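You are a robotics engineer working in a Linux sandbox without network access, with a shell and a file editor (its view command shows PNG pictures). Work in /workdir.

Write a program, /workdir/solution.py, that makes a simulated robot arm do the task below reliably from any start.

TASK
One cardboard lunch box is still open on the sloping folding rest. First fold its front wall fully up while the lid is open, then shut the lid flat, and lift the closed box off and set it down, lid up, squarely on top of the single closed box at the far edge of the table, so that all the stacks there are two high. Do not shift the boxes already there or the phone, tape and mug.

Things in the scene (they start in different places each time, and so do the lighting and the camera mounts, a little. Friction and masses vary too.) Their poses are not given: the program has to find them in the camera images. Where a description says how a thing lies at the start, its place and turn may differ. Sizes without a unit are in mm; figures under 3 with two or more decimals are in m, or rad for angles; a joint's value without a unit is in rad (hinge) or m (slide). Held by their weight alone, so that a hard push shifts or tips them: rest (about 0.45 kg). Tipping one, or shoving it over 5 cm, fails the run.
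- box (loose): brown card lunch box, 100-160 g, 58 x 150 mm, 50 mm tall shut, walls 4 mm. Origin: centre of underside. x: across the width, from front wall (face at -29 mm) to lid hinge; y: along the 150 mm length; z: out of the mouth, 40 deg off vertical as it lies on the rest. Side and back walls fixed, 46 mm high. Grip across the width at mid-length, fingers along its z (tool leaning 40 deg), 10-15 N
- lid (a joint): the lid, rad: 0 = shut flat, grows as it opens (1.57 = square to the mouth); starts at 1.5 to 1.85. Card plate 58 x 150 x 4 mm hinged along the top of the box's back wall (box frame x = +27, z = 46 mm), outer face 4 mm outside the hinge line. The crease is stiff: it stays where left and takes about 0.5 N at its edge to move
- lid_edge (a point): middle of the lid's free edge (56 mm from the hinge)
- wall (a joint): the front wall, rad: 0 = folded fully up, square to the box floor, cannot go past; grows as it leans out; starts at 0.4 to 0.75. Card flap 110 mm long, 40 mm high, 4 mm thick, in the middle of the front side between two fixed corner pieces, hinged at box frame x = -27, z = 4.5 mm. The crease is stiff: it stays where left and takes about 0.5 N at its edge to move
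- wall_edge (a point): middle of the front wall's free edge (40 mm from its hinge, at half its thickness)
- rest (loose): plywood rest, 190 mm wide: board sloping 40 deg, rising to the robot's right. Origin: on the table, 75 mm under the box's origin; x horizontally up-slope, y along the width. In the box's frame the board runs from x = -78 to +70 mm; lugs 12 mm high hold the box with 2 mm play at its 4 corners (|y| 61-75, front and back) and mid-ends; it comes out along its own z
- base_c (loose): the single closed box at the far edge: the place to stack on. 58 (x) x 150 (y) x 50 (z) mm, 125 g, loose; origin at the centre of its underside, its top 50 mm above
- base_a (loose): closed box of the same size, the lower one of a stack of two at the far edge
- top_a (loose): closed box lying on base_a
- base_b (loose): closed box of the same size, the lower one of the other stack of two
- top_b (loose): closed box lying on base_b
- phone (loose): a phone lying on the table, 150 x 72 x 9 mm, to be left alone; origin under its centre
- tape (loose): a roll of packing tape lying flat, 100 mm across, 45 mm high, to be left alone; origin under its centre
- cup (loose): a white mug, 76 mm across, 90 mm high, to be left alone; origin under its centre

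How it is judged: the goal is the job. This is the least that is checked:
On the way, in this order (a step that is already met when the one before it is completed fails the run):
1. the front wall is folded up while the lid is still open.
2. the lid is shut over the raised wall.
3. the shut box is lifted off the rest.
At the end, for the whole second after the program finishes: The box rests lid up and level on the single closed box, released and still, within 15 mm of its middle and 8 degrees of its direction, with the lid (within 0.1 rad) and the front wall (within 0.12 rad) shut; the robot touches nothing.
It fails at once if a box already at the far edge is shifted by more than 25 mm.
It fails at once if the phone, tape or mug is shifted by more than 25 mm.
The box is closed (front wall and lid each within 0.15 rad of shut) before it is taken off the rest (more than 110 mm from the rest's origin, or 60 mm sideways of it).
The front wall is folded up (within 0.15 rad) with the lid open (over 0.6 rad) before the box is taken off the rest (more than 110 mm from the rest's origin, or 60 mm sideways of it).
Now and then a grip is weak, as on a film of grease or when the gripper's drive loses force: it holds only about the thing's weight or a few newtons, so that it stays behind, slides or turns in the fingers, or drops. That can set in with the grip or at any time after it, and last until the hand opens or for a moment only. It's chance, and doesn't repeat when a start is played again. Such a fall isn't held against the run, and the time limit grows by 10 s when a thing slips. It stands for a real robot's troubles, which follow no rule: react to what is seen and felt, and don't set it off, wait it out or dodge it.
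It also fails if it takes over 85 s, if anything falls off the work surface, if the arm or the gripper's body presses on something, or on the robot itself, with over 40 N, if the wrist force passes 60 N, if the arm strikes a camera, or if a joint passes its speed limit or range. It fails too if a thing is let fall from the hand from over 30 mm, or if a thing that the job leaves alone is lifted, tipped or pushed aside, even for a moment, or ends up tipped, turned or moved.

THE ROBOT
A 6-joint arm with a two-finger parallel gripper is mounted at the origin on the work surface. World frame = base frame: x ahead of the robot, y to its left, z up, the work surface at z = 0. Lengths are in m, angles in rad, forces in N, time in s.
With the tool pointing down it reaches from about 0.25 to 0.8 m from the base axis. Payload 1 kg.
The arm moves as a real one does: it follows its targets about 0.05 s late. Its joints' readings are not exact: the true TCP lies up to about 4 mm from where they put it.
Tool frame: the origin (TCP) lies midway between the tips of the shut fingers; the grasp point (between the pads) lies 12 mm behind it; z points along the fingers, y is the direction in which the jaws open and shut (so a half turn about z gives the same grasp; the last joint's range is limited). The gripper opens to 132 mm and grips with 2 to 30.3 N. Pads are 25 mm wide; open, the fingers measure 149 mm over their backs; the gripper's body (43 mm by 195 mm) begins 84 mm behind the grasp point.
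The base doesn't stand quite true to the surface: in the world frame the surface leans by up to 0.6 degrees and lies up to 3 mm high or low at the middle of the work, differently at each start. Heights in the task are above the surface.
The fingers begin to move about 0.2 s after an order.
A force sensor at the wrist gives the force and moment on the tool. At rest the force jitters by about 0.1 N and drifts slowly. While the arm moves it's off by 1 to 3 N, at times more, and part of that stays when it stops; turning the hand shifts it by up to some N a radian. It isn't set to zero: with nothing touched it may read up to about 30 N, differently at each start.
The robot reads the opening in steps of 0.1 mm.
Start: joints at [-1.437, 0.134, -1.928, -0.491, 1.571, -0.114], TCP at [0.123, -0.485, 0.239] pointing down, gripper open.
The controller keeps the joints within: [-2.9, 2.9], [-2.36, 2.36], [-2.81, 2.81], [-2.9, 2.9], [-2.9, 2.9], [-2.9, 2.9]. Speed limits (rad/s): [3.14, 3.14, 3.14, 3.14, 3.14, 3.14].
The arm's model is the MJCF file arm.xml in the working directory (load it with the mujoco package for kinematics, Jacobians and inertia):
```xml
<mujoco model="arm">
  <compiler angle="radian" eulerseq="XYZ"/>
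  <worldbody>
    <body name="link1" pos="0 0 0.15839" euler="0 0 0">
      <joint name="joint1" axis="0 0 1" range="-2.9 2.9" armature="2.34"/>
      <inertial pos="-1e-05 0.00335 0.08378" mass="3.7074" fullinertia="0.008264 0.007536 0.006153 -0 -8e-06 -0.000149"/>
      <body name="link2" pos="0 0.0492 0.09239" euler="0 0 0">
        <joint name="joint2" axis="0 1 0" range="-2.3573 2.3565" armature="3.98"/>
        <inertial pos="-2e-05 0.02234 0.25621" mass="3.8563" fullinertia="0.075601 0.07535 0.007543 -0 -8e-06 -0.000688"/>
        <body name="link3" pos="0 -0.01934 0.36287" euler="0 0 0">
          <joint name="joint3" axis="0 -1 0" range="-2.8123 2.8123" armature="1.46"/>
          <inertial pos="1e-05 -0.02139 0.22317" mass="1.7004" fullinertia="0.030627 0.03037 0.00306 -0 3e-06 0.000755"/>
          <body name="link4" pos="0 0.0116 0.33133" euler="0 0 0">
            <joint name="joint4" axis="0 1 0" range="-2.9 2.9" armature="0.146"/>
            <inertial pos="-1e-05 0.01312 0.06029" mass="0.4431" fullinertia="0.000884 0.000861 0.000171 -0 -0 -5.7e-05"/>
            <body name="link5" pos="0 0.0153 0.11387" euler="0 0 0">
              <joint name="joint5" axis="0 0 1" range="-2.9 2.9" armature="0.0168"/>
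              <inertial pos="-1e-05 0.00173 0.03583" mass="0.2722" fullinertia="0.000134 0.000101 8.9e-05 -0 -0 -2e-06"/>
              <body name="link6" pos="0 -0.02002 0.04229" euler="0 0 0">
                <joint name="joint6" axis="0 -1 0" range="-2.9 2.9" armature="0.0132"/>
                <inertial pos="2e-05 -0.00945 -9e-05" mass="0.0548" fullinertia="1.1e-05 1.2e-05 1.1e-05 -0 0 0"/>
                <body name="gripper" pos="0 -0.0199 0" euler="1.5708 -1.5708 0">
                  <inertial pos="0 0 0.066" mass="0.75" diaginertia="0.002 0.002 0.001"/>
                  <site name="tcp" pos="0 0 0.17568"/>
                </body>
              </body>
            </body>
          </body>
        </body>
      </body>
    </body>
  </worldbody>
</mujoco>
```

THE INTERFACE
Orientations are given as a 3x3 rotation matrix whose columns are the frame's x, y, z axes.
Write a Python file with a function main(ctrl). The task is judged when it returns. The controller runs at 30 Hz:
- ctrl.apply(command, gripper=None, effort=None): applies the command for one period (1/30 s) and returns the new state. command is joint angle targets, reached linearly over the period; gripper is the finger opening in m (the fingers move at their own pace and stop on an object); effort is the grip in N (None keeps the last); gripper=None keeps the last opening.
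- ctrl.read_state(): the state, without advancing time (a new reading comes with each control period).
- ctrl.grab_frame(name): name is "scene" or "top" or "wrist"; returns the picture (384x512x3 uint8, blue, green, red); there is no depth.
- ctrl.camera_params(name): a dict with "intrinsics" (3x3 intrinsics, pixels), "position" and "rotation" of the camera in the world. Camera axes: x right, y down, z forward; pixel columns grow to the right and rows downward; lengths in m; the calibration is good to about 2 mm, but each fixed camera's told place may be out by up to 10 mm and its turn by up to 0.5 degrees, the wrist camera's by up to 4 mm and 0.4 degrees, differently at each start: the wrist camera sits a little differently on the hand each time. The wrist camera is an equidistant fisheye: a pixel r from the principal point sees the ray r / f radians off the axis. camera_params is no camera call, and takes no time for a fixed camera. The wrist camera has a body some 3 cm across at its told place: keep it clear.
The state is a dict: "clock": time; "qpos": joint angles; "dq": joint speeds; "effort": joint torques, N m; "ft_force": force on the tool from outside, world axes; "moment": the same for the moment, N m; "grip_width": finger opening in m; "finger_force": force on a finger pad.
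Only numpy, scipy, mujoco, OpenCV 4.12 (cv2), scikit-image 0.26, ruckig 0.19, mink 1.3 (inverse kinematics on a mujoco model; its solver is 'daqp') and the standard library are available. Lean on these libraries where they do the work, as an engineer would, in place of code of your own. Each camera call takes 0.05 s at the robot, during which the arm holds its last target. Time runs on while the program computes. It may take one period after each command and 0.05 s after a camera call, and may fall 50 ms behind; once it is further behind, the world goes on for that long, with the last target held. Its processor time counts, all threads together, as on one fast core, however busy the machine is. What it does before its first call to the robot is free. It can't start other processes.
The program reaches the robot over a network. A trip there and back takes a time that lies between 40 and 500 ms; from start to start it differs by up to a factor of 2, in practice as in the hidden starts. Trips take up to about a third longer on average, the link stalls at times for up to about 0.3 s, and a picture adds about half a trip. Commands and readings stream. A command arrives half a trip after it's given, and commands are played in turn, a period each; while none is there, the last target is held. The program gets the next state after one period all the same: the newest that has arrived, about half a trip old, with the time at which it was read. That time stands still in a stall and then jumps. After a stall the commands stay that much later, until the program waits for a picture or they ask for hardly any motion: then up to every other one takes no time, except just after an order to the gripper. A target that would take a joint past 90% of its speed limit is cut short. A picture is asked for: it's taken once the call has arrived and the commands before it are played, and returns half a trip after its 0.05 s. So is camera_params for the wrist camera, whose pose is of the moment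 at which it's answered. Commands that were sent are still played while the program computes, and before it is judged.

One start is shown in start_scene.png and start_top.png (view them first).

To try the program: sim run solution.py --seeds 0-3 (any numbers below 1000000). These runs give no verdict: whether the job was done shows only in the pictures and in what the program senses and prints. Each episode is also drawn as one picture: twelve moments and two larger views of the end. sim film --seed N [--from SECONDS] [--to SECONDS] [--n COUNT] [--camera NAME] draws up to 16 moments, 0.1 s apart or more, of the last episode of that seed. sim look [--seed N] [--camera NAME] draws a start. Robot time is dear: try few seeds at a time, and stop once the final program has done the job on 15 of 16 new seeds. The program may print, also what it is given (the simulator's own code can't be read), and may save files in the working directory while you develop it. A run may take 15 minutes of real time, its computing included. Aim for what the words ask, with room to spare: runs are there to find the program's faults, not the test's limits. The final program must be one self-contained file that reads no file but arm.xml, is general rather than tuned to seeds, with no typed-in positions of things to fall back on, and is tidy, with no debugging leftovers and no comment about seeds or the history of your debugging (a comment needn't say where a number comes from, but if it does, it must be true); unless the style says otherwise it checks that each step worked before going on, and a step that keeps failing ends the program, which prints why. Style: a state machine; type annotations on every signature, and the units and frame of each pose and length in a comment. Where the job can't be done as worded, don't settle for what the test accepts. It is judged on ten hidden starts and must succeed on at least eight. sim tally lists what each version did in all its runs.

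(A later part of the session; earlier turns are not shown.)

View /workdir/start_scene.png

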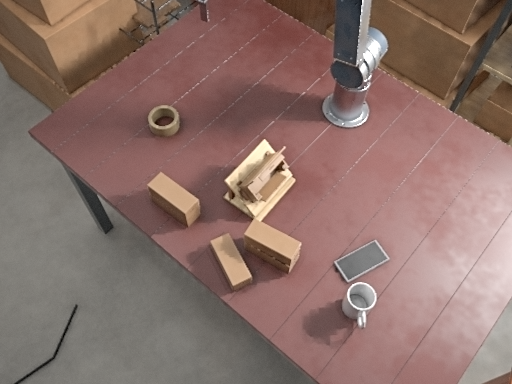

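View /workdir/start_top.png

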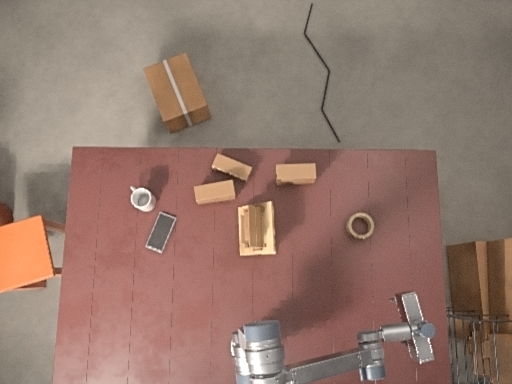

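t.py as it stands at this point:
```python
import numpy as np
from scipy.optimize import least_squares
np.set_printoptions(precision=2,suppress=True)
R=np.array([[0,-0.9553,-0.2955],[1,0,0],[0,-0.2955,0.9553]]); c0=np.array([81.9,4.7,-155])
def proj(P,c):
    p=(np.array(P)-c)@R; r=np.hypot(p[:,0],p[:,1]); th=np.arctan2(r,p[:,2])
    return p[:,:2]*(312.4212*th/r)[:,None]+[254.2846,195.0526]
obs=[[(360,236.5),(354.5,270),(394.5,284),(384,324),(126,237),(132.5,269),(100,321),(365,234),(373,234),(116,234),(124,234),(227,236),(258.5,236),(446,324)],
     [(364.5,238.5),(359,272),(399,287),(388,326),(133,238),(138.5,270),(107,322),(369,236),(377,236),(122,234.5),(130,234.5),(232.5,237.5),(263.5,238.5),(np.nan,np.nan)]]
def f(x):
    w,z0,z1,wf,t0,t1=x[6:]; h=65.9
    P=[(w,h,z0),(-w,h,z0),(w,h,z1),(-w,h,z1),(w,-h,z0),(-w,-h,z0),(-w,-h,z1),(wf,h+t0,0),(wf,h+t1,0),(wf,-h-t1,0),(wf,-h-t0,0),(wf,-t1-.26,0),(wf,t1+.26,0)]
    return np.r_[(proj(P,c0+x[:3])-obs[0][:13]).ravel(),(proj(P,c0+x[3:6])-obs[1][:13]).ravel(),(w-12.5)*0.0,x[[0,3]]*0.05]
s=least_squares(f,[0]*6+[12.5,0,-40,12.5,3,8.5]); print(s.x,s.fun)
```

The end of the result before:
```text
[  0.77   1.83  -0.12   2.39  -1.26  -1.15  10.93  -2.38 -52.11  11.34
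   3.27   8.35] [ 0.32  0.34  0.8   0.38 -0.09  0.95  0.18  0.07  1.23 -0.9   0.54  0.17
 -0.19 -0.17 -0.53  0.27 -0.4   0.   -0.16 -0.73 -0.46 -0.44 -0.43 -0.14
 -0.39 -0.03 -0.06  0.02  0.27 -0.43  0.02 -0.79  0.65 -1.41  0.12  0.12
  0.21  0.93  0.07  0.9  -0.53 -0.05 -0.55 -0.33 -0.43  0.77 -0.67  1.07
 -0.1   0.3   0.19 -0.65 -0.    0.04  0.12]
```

```bash
cd /workdir; mkdir -p src; cat > src/a_head.py <<'E'
"""Close the lunch box on the sloping rest and stack it on the single closed box.

Units are metres, radians, newtons and seconds. A pose is a 4x4 matrix; `a_b` names
the pose of frame b in frame a, and a pose without a prefix is in the world frame.
The box frame is that of the task: origin under its centre, x from the front wall to
the lid hinge, y along its length, z out of the mouth.
"""
from __future__ import annotations

import itertools
from dataclasses import dataclass
from enum import Enum, auto
from typing import Any, Callable, Iterable, Sequence

import cv2
import mink
import mujoco
import numpy as np
import ruckig
from scipy.interpolate import PchipInterpolator
from scipy.optimize import differential_evolution, least_squares
from scipy.spatial.transform import Rotation, Slerp

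Array = np.ndarray
cv2.setNumThreads(1)

PERIOD = 1 / 30                                 # s, one control step

# The things: lengths in m, in the box frame.
BOX_SIZE = np.array([0.058, 0.150, 0.050])
HALF_WIDTH, HALF_LENGTH, HEIGHT = 0.029, 0.075, 0.050
CARD = 0.004                                    # thickness of the walls and the lid
LID_HINGE = np.array([0.027, 0.0, 0.046])
WALL_HINGE = np.array([-0.027, 0.0, 0.0045])
PLAY = 0.002                                    # between the box and each lug
SLOPE = np.radians(40.0)                        # rad, of the rest's board
SEAT_HEIGHT = 0.075                             # of the seated box's origin over the table
MUG_HEIGHT = 0.090

# The gripper: lengths in m, in the tool frame.
FULL_OPENING = 0.132
FINGER_THICKNESS = 0.0085
BODY_LOW = np.array([-0.0215, -0.0975, -0.150])
BODY_HIGH = np.array([0.0215, 0.0975, -0.096])
BODY_ROW = 330                                  # px, the body hides the wrist picture below

# The tool over a box: fingers along the box's -z, jaws across its width.
BOX_TOOL = np.array([[0.0, 1, 0, 0], [1, 0, 0, 0], [0, 0, -1, 0], [0, 0, 0, 1]])


class Failure(Exception):
    """The job cannot go on; the message says why."""


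# --------------------------------------------------------------------------- geometry

def shift(x: float = 0.0, y: float = 0.0, z: float = 0.0) -> Array:
    """A pure translation, m."""
    pose = np.eye(4)
    pose[:3, 3] = x, y, z
    return pose


def turn(x: float = 0.0, y: float = 0.0, z: float = 0.0) -> Array:
    """A pure rotation, given as a rotation vector, rad."""
    pose = np.eye(4)
    pose[:3, :3] = cv2.Rodrigues(np.array([x, y, z], float))[0]
    return pose


def inverse(pose: Array) -> Array:
    return np.linalg.inv(pose)


def transform(pose: Array, points: Array) -> Array:
    """Points (m) of the pose's own frame, expressed in its parent frame."""
    return points @ pose[:3, :3].T + pose[:3, 3]


def nudged(pose: Array, step: Array) -> Array:
    """The pose moved by step[:3] (m) and turned about its origin by step[3:6] (rad),
    both along the axes of its parent frame."""
    moved = turn(*step[3:6]) @ pose
    moved[:3, 3] = pose[:3, 3] + step[:3]
    return moved


def angle_between(first: Array, second: Array) -> float:
    """The rotation (rad) from one pose to another."""
    return float(Rotation.from_matrix(first[:3, :3].T @ second[:3, :3]).magnitude())


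def heading(pose: Array) -> float:
    """The turn (rad) about the world's z of a pose whose y axis is about level."""
    return float(np.arctan2(-pose[0, 1], pose[1, 1]))


@dataclass
class Block:
    """A cuboid between the corners `low` and `high` (m) of the frame `pose`."""
    pose: Array
    low: Sequence[float]
    high: Sequence[float]
    weight: float = 1.0         # of its edges in a fit; 0 if it only hides things

    def corners(self) -> Array:
        """Its corners (m) in the frame `pose` is given in."""
        return transform(self.pose, np.array(list(itertools.product(*zip(self.low, self.high)))))

    def edge_points(self, spacing: float) -> tuple[Array, Array]:
        """Points `spacing` (m) apart along its edges and their directions, own frame."""
        points, directions = [np.empty((0, 3))], [np.empty((0, 3))]
        for axis in range(3):
            length = self.high[axis] - self.low[axis]
            count = int(length / spacing)
            if count < 2:
                continue
            others = [other for other in range(3) if other != axis]
            for corner in itertools.product(*[(self.low[k], self.high[k]) for k in others]):
                edge = np.empty((count, 3))
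                edge[:, others] = corner
                edge[:, axis] = self.low[axis] + length * (np.arange(count) + 0.5) / count
                points.append(edge)
                directions.append(np.tile(np.eye(3)[axis], (count, 1)))
        return np.vstack(points), np.vstack(directions)

    def hides(self, points: Array, eye: Array, margin: Array | float) -> Array:
        """Which points it hides from the eye (all world, m) when grown by margin (m)."""
        own = inverse(self.pose)
        start = transform(own, points).T
        ray = transform(own, eye)[:, None] - start + 1e-12
        first = (np.array(self.low)[:, None] - margin - start) / ray
        second = (np.array(self.high)[:, None] + margin - start) / ray
        enter, leave = np.minimum(first, second).max(0), np.maximum(first, second).min(0)
        return (leave > np.maximum(enter, 0.0)) & (enter < 1.0)


def closed_box(pose: Array, height: float = HEIGHT, weight: float = 1.0) -> Block:
    """A shut box, or a stack of that height (m), with its box frame at `pose`."""
    return Block(pose, (-HALF_WIDTH, -HALF_LENGTH, 0.0), (HALF_WIDTH, HALF_LENGTH, height), weight)


def rest_blocks(seat: Array, weight: float = 1.0) -> list[Block]:
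    """Board and foot plate; `seat` is the box frame of a box centred between the lugs."""
    foot = seat @ turn(y=SLOPE) @ shift(z=-SEAT_HEIGHT)
    return [Block(seat, (-0.078, -0.095, -0.008), (0.070, 0.095, 0.0), weight),
            Block(foot, (-0.066, -0.095, 0.0), (0.066, 0.095, 0.008), 0.0)]


def tray_blocks(box: Array) -> list[Block]:
    """The fixed parts of the box: floor, back wall, side walls and corner pieces."""
    x, y, z = HALF_WIDTH, HALF_LENGTH, HEIGHT - CARD
    return [Block(box, (-x, -y, 0.0), (x, y, CARD), 0.0),
            Block(box, (x - CARD, CARD - y, 0.0), (x, y - CARD, z)),
            Block(box, (-x, y - CARD, 0.0), (x, y, z)),
            Block(box, (-x, -y, 0.0), (x, CARD - y, z)),
            Block(box, (-x, 0.056, 0.0), (CARD - x, y - CARD, z)),
            Block(box, (-x, CARD - y, 0.0), (CARD - x, -0.056, z))]


def wall_blocks(box: Array, angle: float) -> list[Block]:
    """The front wall, leaning out by `angle` (rad)."""
    hinge = box @ shift(*WALL_HINGE) @ turn(y=-angle)
    return [Block(hinge, (-CARD / 2, -0.055, 0.0), (CARD / 2, 0.055, 0.040))]


def lid_blocks(box: Array, angle: float) -> list[Block]:
    """The lid, open by `angle` (rad), and the tuck flap under it."""
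    hinge = box @ shift(*LID_HINGE) @ turn(y=angle)
    return [Block(hinge, (-0.056, -HALF_LENGTH, 0.0), (0.002, HALF_LENGTH, CARD)),
            Block(hinge, (-0.050, -0.052, -0.014), (-0.048, 0.052, 0.0), 0.0)]


def finger_blocks(tool: Array, opening: float, weight: float = 0.0) -> list[Block]:
    """Pads and fingers of the tool at `tool`, `opening` (m) apart."""
    blocks = []
    for side in (0.0, np.pi):
        face = tool @ turn(z=side) @ shift(y=opening / 2)
        blocks += [Block(face, (-0.011, 0.0, -0.052), (0.011, 0.0032, -0.0024), weight),
                   Block(face, (-0.0114, 0.0032, -0.096), (0.0114, FINGER_THICKNESS, 0.0), 0.0)]
    return blocks

E
cat > src/b_vision.py <<'E'

# ----------------------------------------------------------------------------- vision

@dataclass
class View:
    """A picture and where it was taken from."""
    image: Array                # blue, green, red
    camera: Array               # pose, world frame
    intrinsics: Array           # px
    fisheye: bool = False
    screens: Sequence[Block] = ()       # parts of the robot that hide things, world frame

    def __post_init__(self) -> None:
        smooth = cv2.GaussianBlur(self.image.astype(np.float32), (0, 0), 0.7)
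        self.colours = cv2.cvtColor(smooth / 255, cv2.COLOR_BGR2Lab)
        blue, green, red = cv2.split(smooth + 1)
        # 1 on card and plywood, 0 on the table and the floor, lit or in shadow.
        self.brown = np.clip(((green - blue) / red - 0.09) / 0.06, 0, 1)

    def project(self, points: Array) -> Array:
        """Pixels (column, row) of world points (m)."""
        local = (points - self.camera[:3, 3]) @ self.camera[:3, :3]
        if self.fisheye:
            radius = np.hypot(local[..., 0], local[..., 1]) + 1e-12
            scale = np.arctan2(radius, local[..., 2]) / radius
        else:
            scale = 1 / local[..., 2]
        return local[..., :2] * scale[..., None] * self.intrinsics[0, 0] + self.intrinsics[:2, 2]

    def covers(self, pixels: Array) -> Array:
        rows, columns = self.image.shape[:2]
        limit = np.array([columns - 4, BODY_ROW if self.fisheye else rows - 4])
        return ((pixels > 3) & (pixels < limit)).all(-1)


def sample(image: Array, pixels: Array) -> Array:
    """The image's values at a 2-D array of pixels (column, row)."""
    return cv2.remap(image, pixels.astype(np.float32), None, cv2.INTER_LINEAR,
                     borderMode=cv2.BORDER_REPLICATE)


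Model = Callable[[Array], list[Block]]          # parameters -> blocks in the world frame


class EdgeScan:
    """How strong the pictures' edges are across the visible edges of some blocks."""

    STEP = 0.5                                  # px between samples across an edge

    def __init__(self, blocks: list[Block], views: Sequence[View], reach: float,
                 spacing: float = 0.005) -> None:
        """Scans `reach` (px) to either side, at points `spacing` (m) apart."""
        self.views = views
        self.offsets = np.arange(-reach, reach + self.STEP / 2, self.STEP)
        edges = {k: block.edge_points(spacing) for k, block in enumerate(blocks) if block.weight}
        self.local = {k: points for k, (points, _) in edges.items()}
        owner = np.concatenate([np.full(len(points), k) for k, points in self.local.items()])
        along = np.vstack([ways @ blocks[k].pose[:3, :3].T for k, (_, ways) in edges.items()])
        points = self._points(blocks)
        self.seen, self.normals, strengths = [], [], [np.empty((0, len(self.offsets)))]
        for view in views:
            pixels = view.project(points)
            tangent = view.project(points + 1e-3 * along) - pixels
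            length = np.linalg.norm(tangent, axis=1)
            seen = view.covers(pixels) & (length > 0.15 * length.max())
            for k, block in enumerate([*blocks, *view.screens]):
                margin = np.where(owner[seen] == k, -2e-4, 2e-4 if k < len(blocks) else 1.5e-3)
                seen[seen] = ~block.hides(points[seen], view.camera[:3, 3], margin)
            tangent = tangent[seen] / length[seen, None]
            normal = tangent[:, ::-1] * (1, -1)
            self.seen.append(seen)
            self.normals.append(normal)
            if seen.any():
                strengths.append(self._profiles(view, pixels[seen], tangent, normal))
        self.strength = np.vstack(strengths)
        self.weights = np.concatenate([[blocks[k].weight for k in owner[s]] for s in self.seen])

    def _points(self, blocks: list[Block]) -> Array:
        return np.vstack([transform(blocks[k].pose, points) for k, points in self.local.items()])

    def _profiles(self, view: View, pixels: Array, tangent: Array, normal: Array) -> Array:
        """Edge strength (0 to 1) along each normal, thinned towards its peaks."""
        across = np.arange(-3, len(self.offsets) + 3) * self.STEP + self.offsets[0]
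        line = pixels[:, None] + across[:, None] * normal[:, None]
        colours = sum(sample(view.colours, line + k * tangent[:, None]) for k in (-1.5, 0, 1.5)) / 3
        slope = np.linalg.norm(colours[:, 2:] - colours[:, :-2], axis=2)
        peak = np.maximum(slope[:, 2:-2] - 0.4 * (slope[:, 4:] + slope[:, :-4]), 0)
        return peak / (peak + 1.0)

    def across(self, blocks: list[Block]) -> Array:
        """Where the blocks' edge points lie along the scanned normals, px."""
        points = self._points(blocks)
        return np.concatenate([(view.project(points[seen]) * normal).sum(1) for view, seen, normal
                               in zip(self.views, self.seen, self.normals)])

    def jacobian(self, model: Model, params: Array) -> Array:
        """Pixels along each normal per unit of each parameter."""
        base = self.across(model(params))
        return np.stack([(self.across(model(params + 1e-4 * unit)) - base) / 1e-4
                         for unit in np.eye(len(params))], axis=1)

    def support(self) -> float:
        """The mean edge strength within a pixel of the blocks' edges."""
        if len(self.strength) == 0:
            return 0.0
        near = self.strength[:, np.abs(self.offsets) <= 1.0]
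        return float(np.average(near.max(1), weights=self.weights))


def search(model: Model, params: Array, span: Sequence[float], views: Sequence[View],
           reach: float) -> Array:
    """The parameters within +-span of `params` whose edges match the pictures best."""
    scan = EdgeScan(model(params), views, reach, spacing=0.007)
    if len(scan.strength) < 10:
        return params
    free = np.flatnonzero(span)
    jacobian = scan.jacobian(model, params)[:, free] / scan.STEP
    strength = cv2.GaussianBlur(scan.strength, (0, 1), reach / 10) * scan.weights[:, None]
    strength[:, [0, -1]] = 0
    rows, last = np.arange(len(strength))[:, None], strength.shape[1] - 1

    def cost(steps: Array) -> Array:
        columns = np.clip(jacobian @ steps + last / 2 + 0.5, 0, last).astype(int)
        return -strength[rows, columns].sum(0)

    best = differential_evolution(cost, [(-span[k], span[k]) for k in free], strategy="rand1bin",
                                  popsize=40, maxiter=40, tol=0.02, recombination=0.9,
                                  mutation=(0.3, 0.8), polish=False, vectorized=True,
                                  updating="deferred", rng=0)
    found = params.copy()
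    found[free] += best.x
    return found


def refine(model: Model, params: Array, expected: Array, spread: Sequence[float],
           views: Sequence[View], reaches: Sequence[float] = (4.0, 2.5, 2.0)) -> tuple[Array, float]:
    """Snaps the model's edges to the nearest edges in the pictures, given that the
    parameters lie within about `spread` of `expected`. Returns them and their support."""
    spread = np.asarray(spread)
    for reach in reaches:
        scan = EdgeScan(model(params), views, reach)
        if len(scan.strength) < 10:
            return params, 0.0
        jacobian = scan.jacobian(model, params) * spread
        nearest = (scan.strength * np.exp(-0.5 * (scan.offsets / reach) ** 2)).argmax(1)
        around = scan.strength * (np.abs(scan.offsets - scan.offsets[nearest, None]) <= 1.0)
        target = (around * scan.offsets).sum(1) / (around.sum(1) + 1e-9)
        trust = 0.5 * scan.weights * around.max(1)
        system = np.vstack([jacobian * trust[:, None], np.eye(len(params))])
        wanted = np.concatenate([target * trust, (expected - params) / spread])
        fit = least_squares(lambda x: system @ x - wanted, np.zeros(len(params)), lambda x: system.copy(),
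                            loss="soft_l1", f_scale=0.25, max_nfev=15)
        params = params + fit.x * spread
    return params, EdgeScan(model(params), views, 1.0).support()


def best_angle(part: Callable[[float], list[Block]], others: list[Block], angles: Iterable[float],
               views: Sequence[View]) -> float:
    """The hinge angle (rad) at which a part's edges match the pictures best."""
    screens = [Block(block.pose, block.low, block.high, 0.0) for block in others]
    return max(angles, key=lambda angle: EdgeScan(part(angle) + screens, views, 1.0, 0.008).support())


def find_camera_mount(image: Array, told: Array, intrinsics: Array, opening: float) -> tuple[Array, float]:
    """The wrist camera's pose in the tool frame, corrected from the `told` one by where
    the pads appear when `opening` (m) apart, and the support for it."""
    views = [View(image, told, intrinsics, True)]

    def model(offset: Array) -> list[Block]:
        return finger_blocks(shift(*-offset), opening, 1.0)

    offset = search(model, np.zeros(3), [0.005] * 3, views, 12.0)
    offset, support = refine(model, offset, np.zeros(3), [0.003] * 3, views)
    return shift(*offset) @ told, support


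class Plan:
    """A picture's brown pixels, laid out on a level plane of the world."""

    CELL = 0.004                                # m

    def __init__(self, view: View, height: float) -> None:
        """`height` (m) is the plane's over the table; it spans what the arm can reach."""
        x, y = np.meshgrid(np.arange(0.15, 0.88, self.CELL), np.arange(-0.6, 0.6, self.CELL))
        self.points = np.dstack([x, y, np.full_like(x, height)])
        self.brown = sample(view.brown, view.project(self.points))
        self.taken = np.zeros(x.shape, bool)

    def take(self, half_x: float, half_y: float, headings: Iterable[float]) -> tuple[Array, float]:
        """Finds and removes the best brown rectangle of these half sizes (m). Returns its
        pose on the table (world frame) and how well it is filled and set off (up to 1)."""
        cells = int(np.hypot(half_x, half_y) / self.CELL) + 4
        grid = np.stack(np.meshgrid(*[np.arange(-cells, cells + 1) * self.CELL] * 2), -1)
        image = np.where(self.taken, 0, self.brown).astype(np.float32)
        best = (-np.inf, np.eye(4))
        for angle in headings:
            outside = (np.abs(grid @ turn(z=angle)[:2, :2]) - (half_x, half_y)).max(-1)
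            inner, ring = outside <= 0, (outside > 0.003) & (outside < 0.014)
            kernel = (inner / inner.sum() - 0.5 * ring / ring.sum()).astype(np.float32)
            _, score, _, (column, row) = cv2.minMaxLoc(cv2.filter2D(image, -1, kernel, borderType=cv2.BORDER_CONSTANT))
            if score > best[0]:
                best = (score, shift(*self.points[row, column, :2]) @ turn(z=angle))
        local = transform(inverse(best[1]), self.points)
        self.taken |= (np.abs(local[..., :2]) < (half_x + 0.004, half_y + 0.004)).all(-1)
        return best[1], best[0]


@dataclass
class Pile:
    """A closed box or a stack at the far edge."""
    pose: Array                 # box frame of the lowest box, world frame
    height: float               # m
    support: float


@dataclass
class Seated:
    """The lunch box on the rest."""
    seat: Array                 # box frame of a box centred between the lugs, world frame
    box: Array                  # box frame, world frame
    wall: float                 # rad
    lid: float                  # rad
    support: float


def rough_layout(top: View) -> tuple[Array, list[Array]]:
    """The seat and the three piles' box frames (world frame), to about 2 cm."""
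    plan = Plan(top, SEAT_HEIGHT)
    rest, score = plan.take(0.068, 0.098, np.radians(np.arange(-140, -39, 2.5)))
    piles = [plan.take(0.033, 0.076, np.radians(np.arange(-60, 61, 4))) for _ in range(3)]
    if min(score, *[filled for _, filled in piles]) < 0.45:
        raise Failure("the top camera does not show the rest and three piles of boxes")
    return rest @ shift(z=SEAT_HEIGHT) @ turn(y=-SLOPE), [pose for pose, _ in piles]


def fit_pile(guess: Array, height: float, views: Sequence[View], others: list[Block],
             doubt: float) -> Pile:
    """A pile of this height (m) within `doubt` (m) of the pose `guess` (world frame)."""
    def model(step: Array) -> list[Block]:
        return [closed_box(nudged(guess, step), height), *others]

    reach = max(doubt * 1.3 * view.intrinsics[0, 0] / np.linalg.norm(view.camera[:3, 3] - guess[:3, 3]) for view in views)
    step = search(model, np.zeros(6), [doubt, doubt, 0.005, 0, 0, 0.12], views, round(reach) + 6)
    step, support = refine(model, step, step * (1, 1, 0, 0, 0, 1), [0.01, 0.01, 0.003, 0.004, 0.004, 0.05], views)
    return Pile(nudged(guess, step), height, support)


def fit_seat(guess: Array, views: Sequence[View], doubt: float, lid: float) -> Array:
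    """The seat (world frame) within `doubt` (m) of `guess`, with the lid at about `lid` (rad)."""
    def model(step: Array) -> list[Block]:
        seat = nudged(guess, step)
        box = seat @ shift(x=-PLAY)
        cover = [Block(b.pose, b.low, b.high, 0.0) for b in lid_blocks(box, lid)]
        return rest_blocks(seat) + tray_blocks(box) + cover

    step = search(model, np.zeros(6), [doubt, doubt, 0.006, 0, 0, 0.1], views, round(doubt * 1300) + 8)
    step, _ = refine(model, step, step * (1, 1, 0, 0, 0, 1), [0.01, 0.01, 0.003, 0.005, 0.005, 0.05], views)
    return nudged(guess, step)


def fit_seated(seat: Array, views: Sequence[View], walls: Iterable[float], lids: Iterable[float]) -> Seated:
    """Rest, box, wall and lid together, from a seat (world frame) good to about 2 mm and
    the hinge angles (rad) to try."""
    box = seat @ shift(x=-PLAY)
    lid = best_angle(lambda angle: lid_blocks(box, angle), tray_blocks(box), lids, views)
    wall = best_angle(lambda angle: wall_blocks(box, angle), tray_blocks(box) + lid_blocks(box, lid), walls, views)

    def poses(params: Array) -> tuple[Array, Array]:
        moved = nudged(seat, params[:6])
        return moved, moved @ shift(*params[6:8]) @ turn(z=params[8])

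    def model(params: Array) -> list[Block]:
        moved, held = poses(params)
        return rest_blocks(moved) + tray_blocks(held) + wall_blocks(held, params[9]) + lid_blocks(held, params[10])

    start = np.array([0, 0, 0, 0, 0, 0, -PLAY, 0, 0, wall, lid], float)
    spread = [0.003, 0.003, 0.002, 0.004, 0.004, 0.02, 0.0015, 0.0015, 0.008, 0.1, 0.1]
    params, support = refine(model, start, start, spread, views)
    return Seated(*poses(params), params[9], params[10], support)

E
cat > dev.py <<'E'
import pickle,glob,time,sys
exec(open('src/a_head.py').read()+open('src/b_vision.py').read(),globals())
np.set_printoptions(precision=4,suppress=True,linewidth=150)
def cam(p):
    T=np.eye(4);T[:3,:3]=p['rotation'];T[:3,3]=p['position'];return T
_m=mujoco.MjModel.from_xml_path('arm.xml');_d=mujoco.MjData(_m)
def fk(q):
    _d.qpos[:]=q;mujoco.mj_kinematics(_m,_d);T=np.eye(4);T[:3,:3]=_d.site_xmat[0].reshape(3,3);T[:3,3]=_d.site_xpos[0];return T
def draw(view,blocks,s=3,crop=True):
    im=cv2.resize(view.image,None,fx=s,fy=s,interpolation=cv2.INTER_CUBIC)
    sc=EdgeScan(blocks,[view],1.0,0.003); px=view.project(sc._points(blocks)[sc.seen[0]])
    for p in px: cv2.circle(im,tuple(np.round((p+.5)*s-.5).astype(int)),1,(255,60,0),-1)
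    if crop and len(px):
        c=((px.min(0)+px.max(0))/2).astype(int); x=np.clip(c[0]-140,0,512-280); y=np.clip(c[1]-140,0,384-280)
        im=im[y*s:(y+280)*s,x*s:(x+280)*s]
    return im
def allb(S): return rest_blocks(S.seat)+tray_blocks(S.box)+wall_blocks(S.box,S.wall)+lid_blocks(S.box,S.lid)
E
cat > t.py <<'E'
from dev import *
rows=[]
for f in sorted(glob.glob('data/p1_*')):
    o=pickle.load(open(f,'rb')); t=time.process_time()
    p,im=o['wrist']; told=inverse(fk(o['q0']))@cam(p); K=p['intrinsics']
    mount,s=find_camera_mount(im,told,K,0.1318); print('mount',(mount-told)[:3,3]*1e3,s,time.process_time()-t)
    for v in o['views']: m2,s=find_camera_mount(v[1],told,K,v[2]['grip_width']);print('   ',(m2-told)[:3,3]*1e3,s)
    t=time.process_time()
    top=View(o['top'][1],cam(o['top'][0]),o['top'][0]['intrinsics'])
    seat,piles=rough_layout(top); print(seat[:3,3],heading(seat),[p[:2,3] for p in piles],time.process_time()-t)
    V=[View(v[1],fk(v[2]['qpos'])@mount,K,True,finger_blocks(fk(v[2]['qpos']),v[2]['grip_width'])) for v in o['views']]
    for vs in ([1,2],[1],[2],[3],[1,2,3,4]):
        t=time.process_time()
        vv=[V[i] for i in vs]
        s2=fit_seat(seat,vv,0.025,1.7)
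        S=fit_seated(s2,vv,np.arange(0.3,0.85,.04),np.arange(1.4,1.95,.03))
        print(vs,s2[:3,3],S.seat[:3,3],heading(S.seat),(inverse(S.seat)@S.box)[:3,3],S.wall,S.lid,S.support,time.process_time()-t)
    rows.append(np.hstack([draw(V[i],allb(S)) for i in (2,3)]))
    for p in piles:
        for h in (.05,.1):
            t=time.process_time(); P=fit_pile(p,h,[V[5]],[],0.025); print(h,P.pose[:3,3],heading(P.pose),P.support,time.process_time()-t)
cv2.imwrite('m.png',np.vstack(rows))
E
OMP_NUM_THREADS=1 python t.py
```

View /workdir/m.png

```text
mount [0.3963 2.0399 1.0817] 0.7417994605807158 0.11483287400000003
    [0.7679 2.0723 0.3293] 0.8311612617511016
    [0.8366 1.9685 0.0486] 0.7443750881804869
    [-0.1153  4.5558 -0.0982] 0.8673292685438085
    [-0.2063  4.5138 -0.1606] 0.842889372949247
    [-1.5317  2.888   2.9306] 0.7582545939546365
    [ 0.543   2.1063 -0.2225] 0.6728282960561606
[0.534 0.148 0.075] -1.3962634015954636 [array([ 0.622, -0.02 ]), array([ 0.658, -0.204]), array([0.71 , 0.216])] 0.33256513899999995
[1, 2] [0.5554 0.131  0.0718] [0.5554 0.1308 0.0718] -1.3759087705098876 [-0.0021  0.      0.    ] 0.49704403068925435 1.728147553486209 0.7938760542994613 0.10456408000000006
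[1] [0.5545 0.1307 0.0722] [0.5548 0.1304 0.072 ] -1.3649650047729 [-0.0024  0.001  -0.    ] 0.5024369867250039 1.7043156739159515 0.7967598409126591 0.07196377799999998
[2] [0.5555 0.1318 0.072 ] [0.5554 0.1318 0.0723] -1.372265288630536 [-0.0023  0.0003 -0.    ] 0.49450530829370326 1.7190326947713128 0.7928088427151881 0.07899656
[3] [0.5557 0.1317 0.0726] [0.5559 0.1316 0.0727] -1.3796751744262103 [-0.0023 -0.0002  0.    ] 0.4946053386284902 1.7184290446304376 0.8192679393845749 0.07805353999999998
[1, 2, 3, 4] [0.5555 0.1315 0.0723] [0.5556 0.1316 0.0725] -1.377740634752184 [-0.0021 -0.0001  0.    ] 0.4932024754351792 1.724101374536251 0.8001057005731038 0.17210444699999994
0.05 [ 0.642  -0.0369 -0.0035] 0.022590084837401773 0.8808678197009223 0.031644251999999984
0.1 [ 0.6404 -0.0193  0.0068] 0.02380676440027265 0.551391847604929 0.027067189999999908
0.05 [ 0.6734 -0.2232 -0.0001] 0.2411266084080665 0.6228948333391956 0.02730106099999996
0.1 [ 0.6733 -0.2226 -0.0022] 0.25534169823355 0.8204401760804848 0.030996351999999838
0.05 [0.7175 0.2073 0.0367] -0.02668436398623746 0.8085074654591629 0.029770641000000042
0.1 [ 0.7147  0.2045 -0.0073] -0.026893184328280872 0.7287744815395178 0.03238984300000003
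mount [ 1.9227 -0.9061 -1.1276] 0.7162541351639308 0.025508349000000097
    [ 1.6838 -0.9463 -0.0626] 0.7694664442768464
    [ 1.2628 -0.254   0.6654] 0.68100669206335
    [0.1531 1.269  0.034 ] 0.8513964811960856
    [ 0.1165 -4.5184 -0.021 ] 0.8435148768700086
    [ 1.9109 -1.0873 -1.3013] 0.7302578280751522
    [ 2.0231 -1.1584 -0.8543] 0.7668342555944736
[ 0.478 -0.084  0.075] -1.9198621771937625 [array([0.606, 0.28 ]), array([0.682, 0.004]), array([ 0.67, -0.2 ])] 0.3297442560000001
[1, 2] [ 0.4723 -0.0876  0.0732] [ 0.4723 -0.0879  0.0731] -1.9333870232682626 [-0.0023 -0.0002  0.    ] 0.6776065372200964 1.7273874659969033 0.7938984597658182 0.10838259100000025
[1] [ 0.4725 -0.0879  0.0734] [ 0.4725 -0.0879  0.0734] -1.9300841414310248 [-0.0023 -0.      0.    ] 0.6777826785826628 1.7149504386753522 0.8058643382433116 0.07188486700000007
[2] [ 0.4722 -0.0873  0.0732] [ 0.4722 -0.0873  0.0737] -1.931518991568312 [-0.0026  0.0001  0.    ] 0.6753341479718105 1.7178500106908754 0.7832498741938787 0.07313762800000001
[3] [ 0.4725 -0.0875  0.0733] [ 0.4724 -0.0877  0.0733] -1.935173687567818 [-0.0021 -0.0002 -0.    ] 0.6866248319969701 1.723612108324132 0.7915853988540276 0.07327937800000006
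[1, 2, 3, 4] [ 0.4724 -0.0875  0.0733] [ 0.4724 -0.0876  0.0735] -1.9335960949498157 [-0.0023 -0.0002  0.    ] 0.6782662100701548 1.7238488107452905 0.7950592740820701 0.17083199599999999
0.05 [ 0.6008  0.2866 -0.0019] 0.20326352040554013 0.7705741537767544 0.028142391000000266
0.1 [ 0.6052  0.2649 -0.0154] 0.1585152658870878 0.553637096701005 0.0318936820000002
0.05 [ 0.6714 -0.0052 -0.0003] -0.06688639665132688 0.4959535978601447 0.043630367
0.1 [ 0.6749  0.0049 -0.0011] -0.06511525824435653 0.8707387071280253 0.02837086099999997
0.05 [ 0.6656 -0.1799  0.    ] 0.16189729069541425 0.44950336782780825 0.029350120999999785
0.1 [ 0.6675 -0.1945 -0.0029] 0.15536258744788473 0.7363524373969157 0.029882692000000155
```

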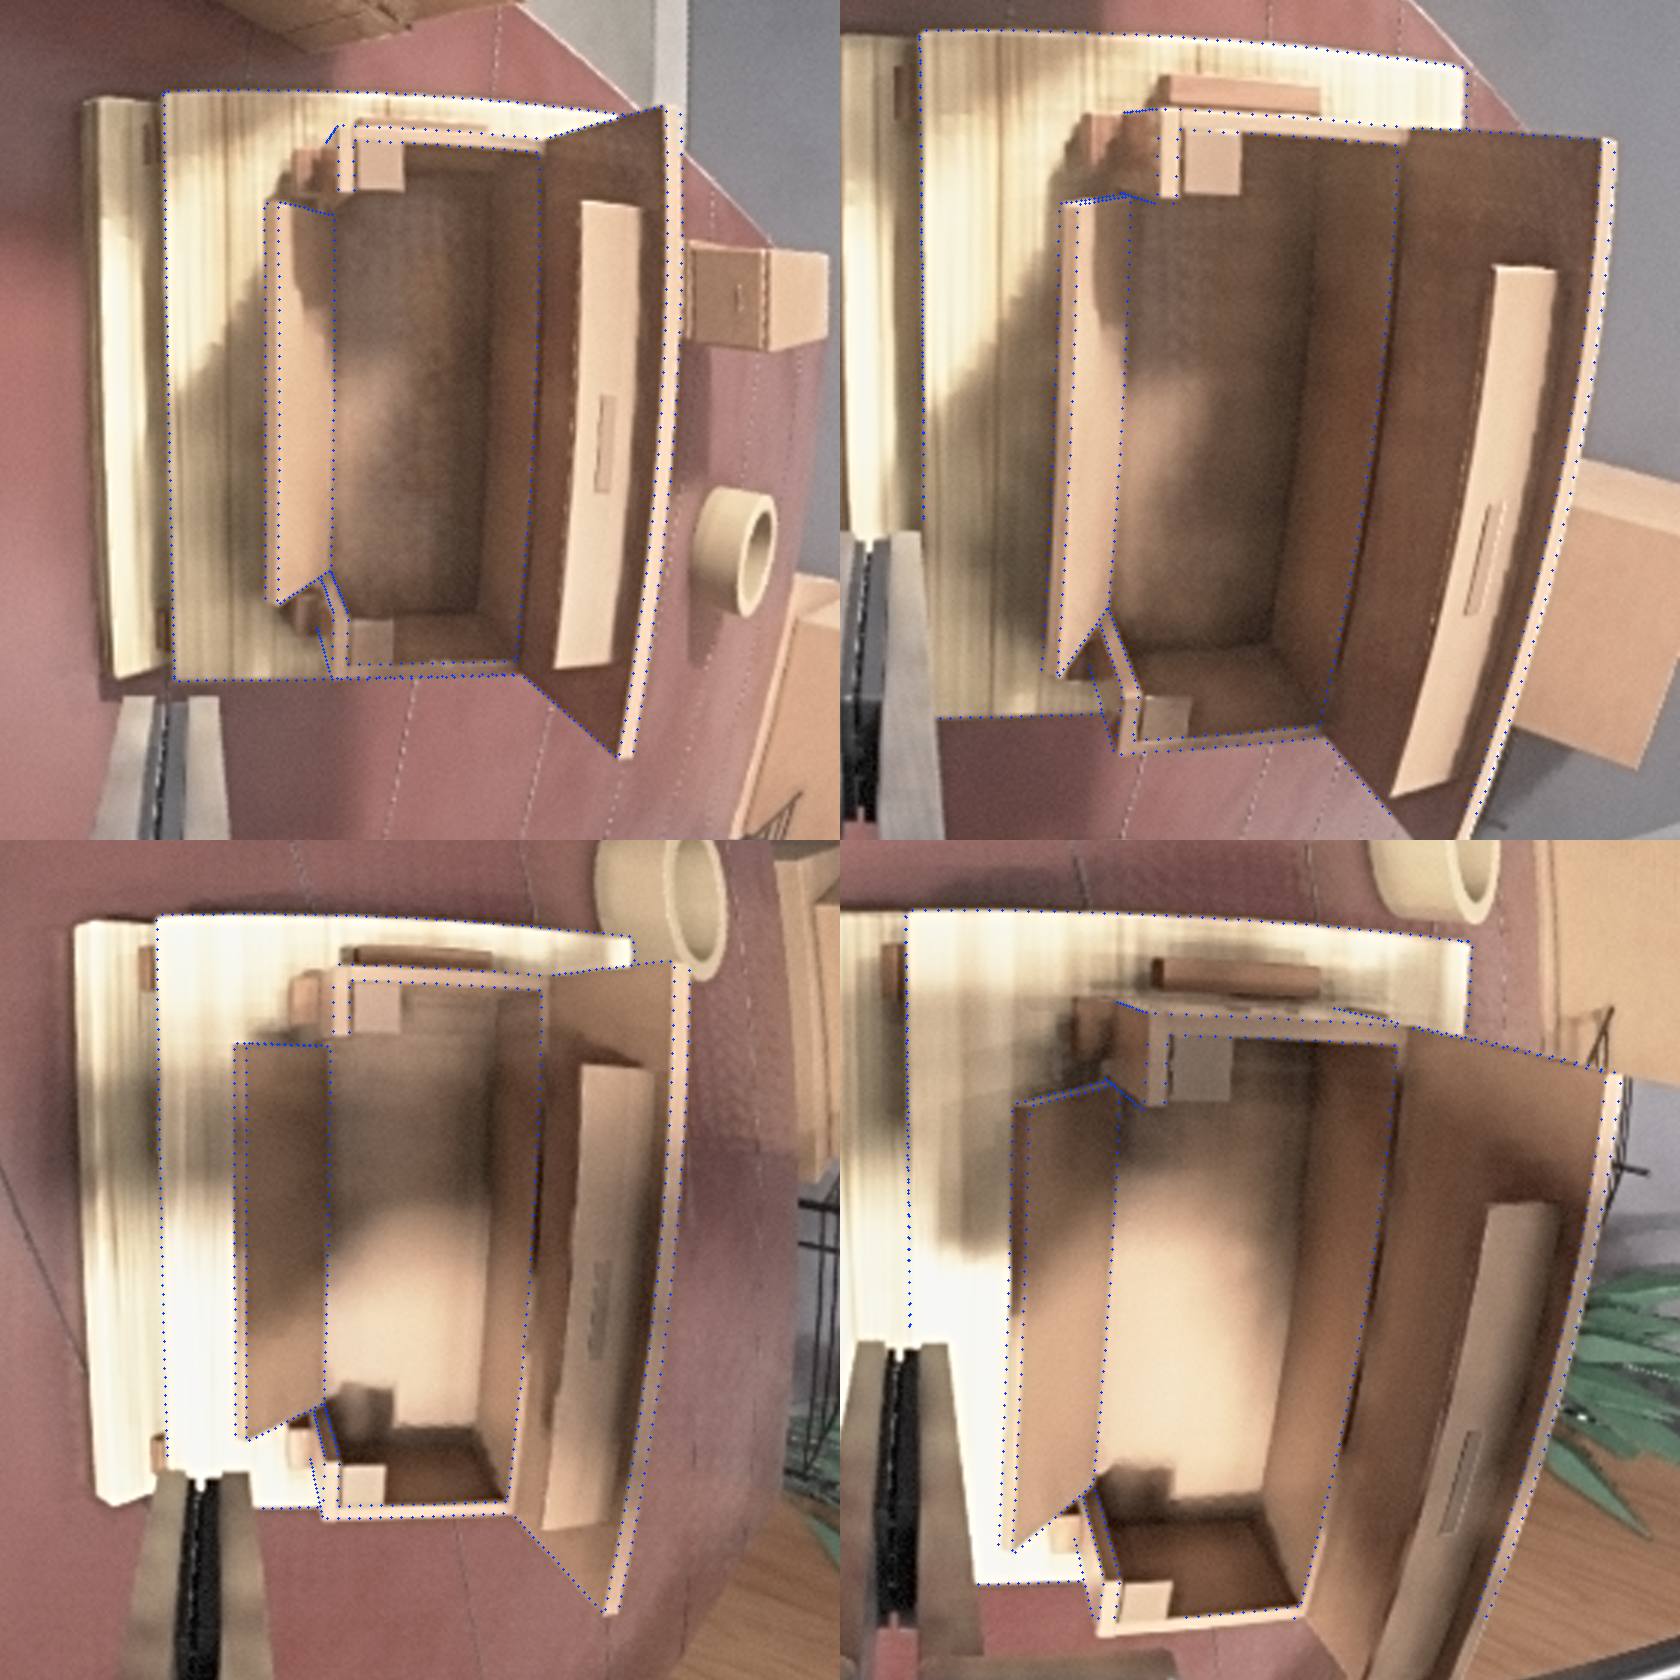

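```bash
cd /workdir; python - <<'E'
s=open('src/b_vision.py').read()
a=s.index("        system = np.vstack([jacobian * trust"); b=s.index("    return params, EdgeScan(model(params), views, 1.0).support()")
s=s[:a]+'''        system = np.vstack([jacobian * trust[:, None], np.eye(len(params))])
        wanted = np.concatenate([target * trust, (expected - params) / spread])
        weights = np.ones(len(wanted))
        for _ in range(5):                      # Cauchy weights discount stray edges
            step = np.linalg.lstsq(system * weights[:, None], wanted * weights, rcond=None)[0]
            weights[:len(target)] = 1 / np.hypot(1, (jacobian @ step - target) / 0.7)
        params = params + step * spread
'''+s[b:]
a=s.index("def find_camera_mount"); b=s.index("class Plan")
s=s[:a]+'''def find_camera_mount(images: Sequence[Array], told: Array, intrinsics: Array,
                      opening: float) -> tuple[Array, float]:
    """The wrist camera's pose in the tool frame, corrected from the `told` one by where
    the pads appear when `opening` (m) apart, and the support for it."""
    views = [View(image, told, intrinsics, True) for image in images]

    def model(offset: Array) -> list[Block]:
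        return finger_blocks(shift(*-offset), opening, 1.0)

    offset = search(model, np.zeros(3), [0.005] * 3, views, 12.0, spacing=0.003)
    offset, support = refine(model, offset, np.zeros(3), [0.003] * 3, views, spacing=0.002)
    return shift(*offset) @ told, support


'''+s[b:]
s=s.replace('''           reach: float) -> Array:''','''           reach: float, spacing: float = 0.007) -> Array:''').replace("views, reach, spacing=0.007)","views, reach, spacing)")
s=s.replace("views: Sequence[View], reaches: Sequence[float] = (4.0, 2.5, 2.0)) -> tuple[Array, float]:","views: Sequence[View], spacing: float = 0.005) -> tuple[Array, float]:").replace("for reach in reaches:\n        scan = EdgeScan(model(params), views, reach)","for reach in (4.0, 2.5, 2.0):\n        scan = EdgeScan(model(params), views, reach, spacing)")
open('src/b_vision.py','w').write(s)
s=open('src/a_head.py').read().replace("differential_evolution, least_squares","differential_evolution").replace("Rotation, Slerp","Rotation")
open('src/a_head.py','w').write(s)
E
cat > src/c_arm.py <<'E'

# ------------------------------------------------------------------------------ robot

def camera_pose(params: dict[str, Array]) -> Array:
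    """A camera's told pose, world frame."""
    pose = shift(*params["position"])
    pose[:3, :3] = params["rotation"]
    return pose


def profile(start: Array, end: Array, speed: float, acceleration: float) -> list[Array]:
    """Jerk-limited positions from rest to rest, one for each control period."""
    count = len(start)
    limits = ruckig.InputParameter(count)
    limits.current_position, limits.target_position = list(start), list(end)
    limits.max_velocity, limits.max_acceleration = [speed] * count, [acceleration] * count
    limits.max_jerk = [8 * acceleration] * count
    limits.synchronization = ruckig.Synchronization.Phase
    trajectory = ruckig.Trajectory(count)
    ruckig.Ruckig(count).calculate(limits, trajectory)
    steps = max(int(np.ceil(trajectory.duration / PERIOD)), 1)
    return [np.array(trajectory.at_time(trajectory.duration * (k + 1) / steps)[0]) for k in range(steps)]


class Robot:
    """The arm, its gripper and the cameras. All poses are of the TCP, world frame."""

    JOINT_LIMITS = np.array([2.9, 2.36, 2.81, 2.9, 2.9, 2.9]) - 0.05       # rad

    def __init__(self, ctrl: Any) -> None:
        self.configuration = mink.Configuration(mujoco.MjModel.from_xml_path("arm.xml"))
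        self.task = mink.FrameTask("tcp", "site", 1.0, 0.3, lm_damping=1e-3)
        self.ctrl = ctrl
        self.state = ctrl.read_state()
        self.target = np.array(self.state["qpos"], float)       # rad, the last one commanded
        self.opening, self.effort = FULL_OPENING, 10.0          # m and N, as last ordered
        wrist = ctrl.camera_params("wrist")
        self.intrinsics = np.array(wrist["intrinsics"])
        self.mount = inverse(self.tool()) @ camera_pose(wrist)  # wrist camera, tool frame

    def forward(self, joints: Array) -> Array:
        self.configuration.update(joints)
        return self.configuration.get_transform_frame_to_world("tcp", "site").as_matrix()

    def solve(self, pose: Array, seed: Array) -> Array:
        """Joint angles (rad) near `seed` that put the tool at `pose`."""
        self.configuration.update(seed)
        self.task.set_target(mink.SE3.from_matrix(pose))
        for _ in range(60):
            step = mink.solve_ik(self.configuration, [self.task], 1.0, "daqp", 1e-6)
            largest = np.abs(step).max()
            self.configuration.integrate_inplace(step * min(1.0, 0.3 / (largest + 1e-12)), 1.0)
            if largest < 1e-3:
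                break
        joints = self.configuration.q.copy()
        if np.linalg.norm(self.task.compute_error(self.configuration)) > 1e-3 or (np.abs(joints) > self.JOINT_LIMITS).any():
            raise Failure(f"the arm cannot reach {np.round(pose[:3, 3], 3)}")
        return joints

    def tool(self) -> Array:
        """Where the joints' readings put the tool."""
        return self.forward(np.array(self.state["qpos"]))

    def goal(self) -> Array:
        """Where the last command puts the tool."""
        return self.forward(self.target)

    def grip(self, opening: float, effort: float = 10.0) -> None:
        """Orders an opening (m) and a grip (N), sent with the next command."""
        self.opening, self.effort = opening, effort

    def step(self, joints: Array) -> None:
        self.target = joints
        self.state = self.ctrl.apply(joints, gripper=self.opening, effort=self.effort)

    def wait(self, done: Callable[[], bool], seconds: float) -> bool:
        """Holds still until `done`, for at most `seconds`; returns whether it came true."""
        for _ in range(round(seconds / PERIOD)):
            if done():
                return True
            self.step(self.target)
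        return done()

    def settle(self) -> None:
        """Waits until the readings show the arm at rest on its target."""
        self.wait(lambda: np.abs(self.state["qpos"] - self.target).max() < 0.005
                  and np.abs(self.state["dq"]).max() < 0.012, 1.5)

    def await_opening(self) -> None:
        if not self.wait(lambda: abs(self.state["grip_width"] - self.opening) < 0.002, 3.0):
            raise Failure("the fingers do not reach the opening asked of them")

    def swing(self, pose: Array) -> None:
        """Moves through free space in joint coordinates."""
        seed = self.target.copy()
        seed[0] = np.arctan2(pose[1, 3], pose[0, 3])
        for joints in profile(self.target, self.solve(pose, seed), 1.5, 3.0):
            self.step(joints)

    def move(self, poses: Sequence[Array], speed: float = 0.25, spin: float = 1.3,
             stop: Callable[[], bool] | None = None) -> bool:
        """Moves smoothly through the poses at about `speed` (m/s) and `spin` (rad/s).
        Halts and returns False as soon as `stop` is true."""
        poses = [self.goal(), *poses]
        first = Rotation.from_matrix(poses[0][:3, :3])
        knots = np.array([[*pose[:3, 3], *(Rotation.from_matrix(pose[:3, :3]) * first.inv()).as_rotvec()]
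                          for pose in poses])
        legs = np.diff(knots, axis=0)
        times = np.cumsum([0, *np.maximum(np.linalg.norm(legs[:, :3], axis=1) / speed,
                                          np.linalg.norm(legs[:, 3:], axis=1) / spin) + 1e-3])
        curve = PchipInterpolator(times, knots)
        for (time,) in profile(times[:1], times[-1:], 1.0, 3.0):
            if stop is not None and stop():
                return False
            point = curve(time)
            pose = shift(*point[:3])
            pose[:3, :3] = (Rotation.from_rotvec(point[3:]) * first).as_matrix()
            self.step(self.solve(pose, self.target))
        return True

    def force(self) -> Array:
        """The wrist force (N, world axes, not zeroed), averaged while holding still."""
        readings = []
        for _ in range(4):
            self.step(self.target)
            readings.append(self.state["ft_force"])
        return np.mean(readings, axis=0)

    def touch(self, direction: Array, travel: float, threshold: float) -> bool:
        """Creeps along a unit `direction` (world) for at most `travel` (m) until the
        tool is pushed back by `threshold` (N); returns whether it was."""
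        self.settle()
        free = self.force()

        def pressed() -> bool:
            return (free - self.state["ft_force"]) @ direction > threshold

        self.move([shift(*direction * travel) @ self.goal()], speed=0.004, stop=pressed)
        return self.wait(pressed, 0.6)

    def look(self) -> View:
        """A wrist picture, taken with the arm at rest."""
        for _ in range(5):
            self.step(self.target)
        image = self.ctrl.grab_frame("wrist")
        self.step(self.target)
        tool = self.tool()
        return View(image, tool @ self.mount, self.intrinsics, True, finger_blocks(tool, self.state["grip_width"]))

    def fixed_view(self, name: str) -> View:
        params = self.ctrl.camera_params(name)
        return View(self.ctrl.grab_frame(name), camera_pose(params), np.array(params["intrinsics"]))

E
cat > src/d_job.py <<'E'

# -------------------------------------------------------------------------------- job

def over(box: Array, x: float, y: float, z: float) -> Array:
    return box @ shift(x, y, z) @ BOX_TOOL


def main(ctrl: Any) -> None:
    r = Robot(ctrl)
    top = r.fixed_view("top")
    im0 = ctrl.grab_frame("wrist")
    seat, guesses = rough_layout(top)
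    mid = np.mean([g[:3, 3] for g in guesses], axis=0)
    r.swing(shift(mid[0] - 0.06, mid[1], 0.30) @ turn(y=-0.15) @ turn(z=-np.pi / 2) @ BOX_TOOL)
    v = r.look()
    told = r.mount
    r.mount, s = find_camera_mount([im0, v.image], told, r.intrinsics, r.state["grip_width"])
    v.camera = v.camera @ inverse(told) @ r.mount
    print('mount', (r.mount - told)[:3, 3], s)
    scr = rest_blocks(seat, 0.0)
    fits = [[fit_pile(g, h, [v], [], 0.028) for h in (0.05, 0.1)] for g in guesses]
    for f in fits: print([(p.pose[:3, 3], round(p.support, 2)) for p in f])
    k = int(np.argmax([a.support - b.support for a, b in fits]))
    base = fits[k][0]
    a = over(seat, 0, -0.04, 0.155)
    flip = min((0, np.pi), key=lambda f: angle_between(a, over(base.pose @ turn(z=f), 0, 0, 0)))
    bp = base.pose @ turn(z=flip)
    r.move([over(bp, 0, -0.03, 0.20)])
    v2 = r.look()
    base = fit_pile(bp, 0.05, [v2], [], 0.008)
    print('base', base.pose[:3, 3], heading(base.pose), base.support)
    via = shift(z=0.05) @ r.goal()
    r.move([via, shift(z=0.04) @ a, a])
    va = r.look()
    seat = fit_seat(seat, [va], 0.028, 1.7)
    r.move([over(seat, -0.05, -0.035, 0.125)])
    vb = r.look()
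    seat = fit_seat(seat, [va, vb], 0.006, 1.7)
    S = fit_seated(seat, [va, vb], np.arange(0.3, 0.85, .04), np.arange(1.4, 1.95, .03))
    def rep(S): print(r.state['clock'], 'seat', S.seat[:3, 3], heading(S.seat), (inverse(S.seat) @ S.box)[:3, 3], 'wall', S.wall, 'lid', S.lid, S.support)
    rep(S)
    B = S.box
    ex = -0.029 - 0.04 * np.sin(S.wall); ez = 0.0045 + 0.04 * np.cos(S.wall) - 0.010
    x0 = ex - 0.007 + 0.066
    r.move([over(B, x0, 0, 0.125), over(B, x0, 0, 0.10), over(B, x0, 0, ez)], 0.12)
    print('push', r.state['clock'])
    r.move([over(B, -0.027 + 0.066, 0, ez)], 0.025)
    r.settle(); r.look()
    print('pushed', r.state['clock'])
    r.move([over(B, -0.036 + 0.066, 0, ez + 0.002), over(B, 0.028, 0, 0.115), over(B, -0.02, -0.035, 0.125)], 0.15)
    r.grip(0.0)
    S = fit_seated(S.seat, [r.look()], np.arange(0, 0.85, .04), np.arange(1.4, 1.95, .03)); rep(S)
    B = S.box
    def tip(a, rad):
        p = transform(shift(*LID_HINGE) @ turn(y=a), np.array([-rad, 0, CARD]))
        return over(B, p[0] + FINGER_THICKNESS, 0, p[2])
    xb = max(0.031 - 0.056 * np.cos(S.lid), 0.031) + 0.0085 + 0.009
    r.move([over(B, xb, 0, 0.125)])
    r.await_opening()
    r.move([over(B, xb, 0, 0.094)], 0.1)
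    print('lid', r.state['clock'])
    r.move([tip(a, 0.048 - 0.005 * (1 - a / 1.57)) for a in np.linspace(1.57, 0.07, 12)], 0.04)
    print('lid down', r.state['clock'])
    print(r.touch(-B[:3, 2], 0.007, 2.0), (inverse(B) @ r.tool())[:3, 3], r.state['clock'])
    r.move([over(B, -0.01, 0, 0.07)], 0.1)
    r.grip(0.084)
    r.move([over(B, -0.06, -0.03, 0.10)])
    S = fit_seated(S.seat, [r.look()], np.arange(0, 0.3, .04), np.arange(0, 0.6, .03)); rep(S)
    B = S.box
    r.await_opening()
    r.move([over(B, 0, 0, 0.07), over(B, 0, 0, 0.055), over(B, 0, 0, 0.026)], 0.12)
    r.settle()
    r.grip(0.0, 14.0)
    r.wait(lambda: r.state['finger_force'] > 10, 3.0); r.wait(lambda: False, 0.2)
    print('gripped', r.state['clock'], r.state['grip_width'], r.state['finger_force'])
    r.look()
    r.move([over(B, 0.002, 0, 0.026 + 0.004), over(B, 0.002, 0, 0.026 + 0.035)], 0.08)
    r.look()
    g = r.goal()
    h = 0.026 + 0.14
    p1 = shift(g[0, 3], g[1, 3], h + 0.015) @ turn(z=heading(B)) @ BOX_TOOL
    r.move([p1, over(base.pose, 0, 0, h + 0.01)])
    r.move([over(base.pose, 0, 0, 0.026 + 0.075)], 0.15)
    r.look()
    r.move([over(base.pose, 0, 0, 0.026 + 0.053)], 0.08)
    print(r.touch(np.array([0, 0, -1.0]), 0.008, 2.0), (inverse(base.pose) @ r.tool())[:3, 3], r.state['clock'])
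    r.grip(0.072); r.await_opening()
    r.move([over(base.pose, 0, 0, 0.12), over(base.pose, 0, -0.03, 0.20)])
    P = fit_pile(base.pose @ shift(z=0.05), 0.05, [r.look()], [], 0.01)
    print('final', (inverse(base.pose) @ P.pose)[:3, 3], heading(P.pose) - heading(base.pose), P.support)
E
cat > wrap.py <<'E'

import pickle as _pk, time as _tm, traceback as _tb
np.set_printoptions(precision=4, suppress=True, linewidth=150)
class _Rec:
    def __init__(s, c): s.c=c; s.log=[]; s.frames=[]; s.params={}
    def apply(s, q, gripper=None, effort=None):
        st=s.c.apply(q, gripper=gripper, effort=effort); s.log.append((np.array(q),gripper,st))
        if s.frames and s.frames[-1][2] is None: s.frames[-1][2]=st
        return st
    def read_state(s):
        st=s.c.read_state(); s.params.setdefault('s0',st); return st
    def grab_frame(s,n):
        im=s.c.grab_frame(n); s.frames.append([n,im,None,len(s.log)]); return im
    def camera_params(s,n):
        p=s.c.camera_params(n); s.params[n]=p; return p
_main=main
def main(ctrl):
    r=_Rec(ctrl)
    try: _main(r)
    except Exception: print(_tb.format_exc())
    finally:
        f=f'data/r_{int(_tm.time()*1000)%10**9}.pkl'; print(f)
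        _pk.dump(dict(log=r.log,frames=r.frames,params=r.params),open(f,'wb'))
E
cat > mk.sh <<'E'
cat src/a_head.py src/b_vision.py src/c_arm.py src/d_job.py > solution.py; cat solution.py wrap.py > logged.py
E
sh mk.sh; sim run logged.py --seeds 2
```

```text
seed 2: ran (34.68 s, 0.63 s of it while the program computed)
  peaks (forces smoothed over 0.04 s; joint_speed as a share of its limit): {'wrist_N': 9.55, 'joint_speed': 0.49}
  printed:
    mount [ 0.0021 -0.001  -0.0012] 0.705714701818159
    [(array([ 0.6008,  0.2858, -0.0014]), 0.79), (array([ 0.6059,  0.2629, -0.0001]), 0.55)]
    [(array([ 0.6733, -0.007 ,  0.0001]), 0.49), (array([ 0.6746,  0.0051, -0.0009]), 0.88)]
    [(array([ 0.6742, -0.2288,  0.0008]), 0.52), (array([ 0.6672, -0.1929, -0.0015]), 0.71)]
    base [ 0.6015  0.2899 -0.0009] -2.9297343742906534 0.881403386592865
    8.3583 seat [ 0.4721 -0.088   0.0729] -1.9324280612708469 [-0.0025 -0.      0.    ] wall 0.6774497382366543 lid 1.7243818973919909 0.8010052935552527
    push 10.275
    pushed 12.4417
    14.3333 seat [ 0.4713 -0.0904  0.0699] -1.935359179401298 [-0.0034  0.0002  0.    ] wall -0.007230177719848955 lid 1.859995691205532 0.7201882249777182
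    lid 15.9583
    lid down 18.7917
    True [-0.0074  0.      0.049 ] 20.525
    22.325 seat [ 0.47   -0.0915  0.0736] -1.9310683648707112 [-0.0022 -0.0004 -0.    ] wall 0.10437927881499871 lid 0.17121857115386552 0.7151886016271468
    gripped 24.5333 0.05790200000000001 13.997921347618103
    True [-0.0003 -0.0001  0.0791] 31.5583
    final [-0.0001  0.0001  0.0503] 0.0020241831952594325 0.8812723850331655
    data/r_214077786.pkl
seed 2 drawn, picture: /workdir/pics/film_5_2.png
1 run
```

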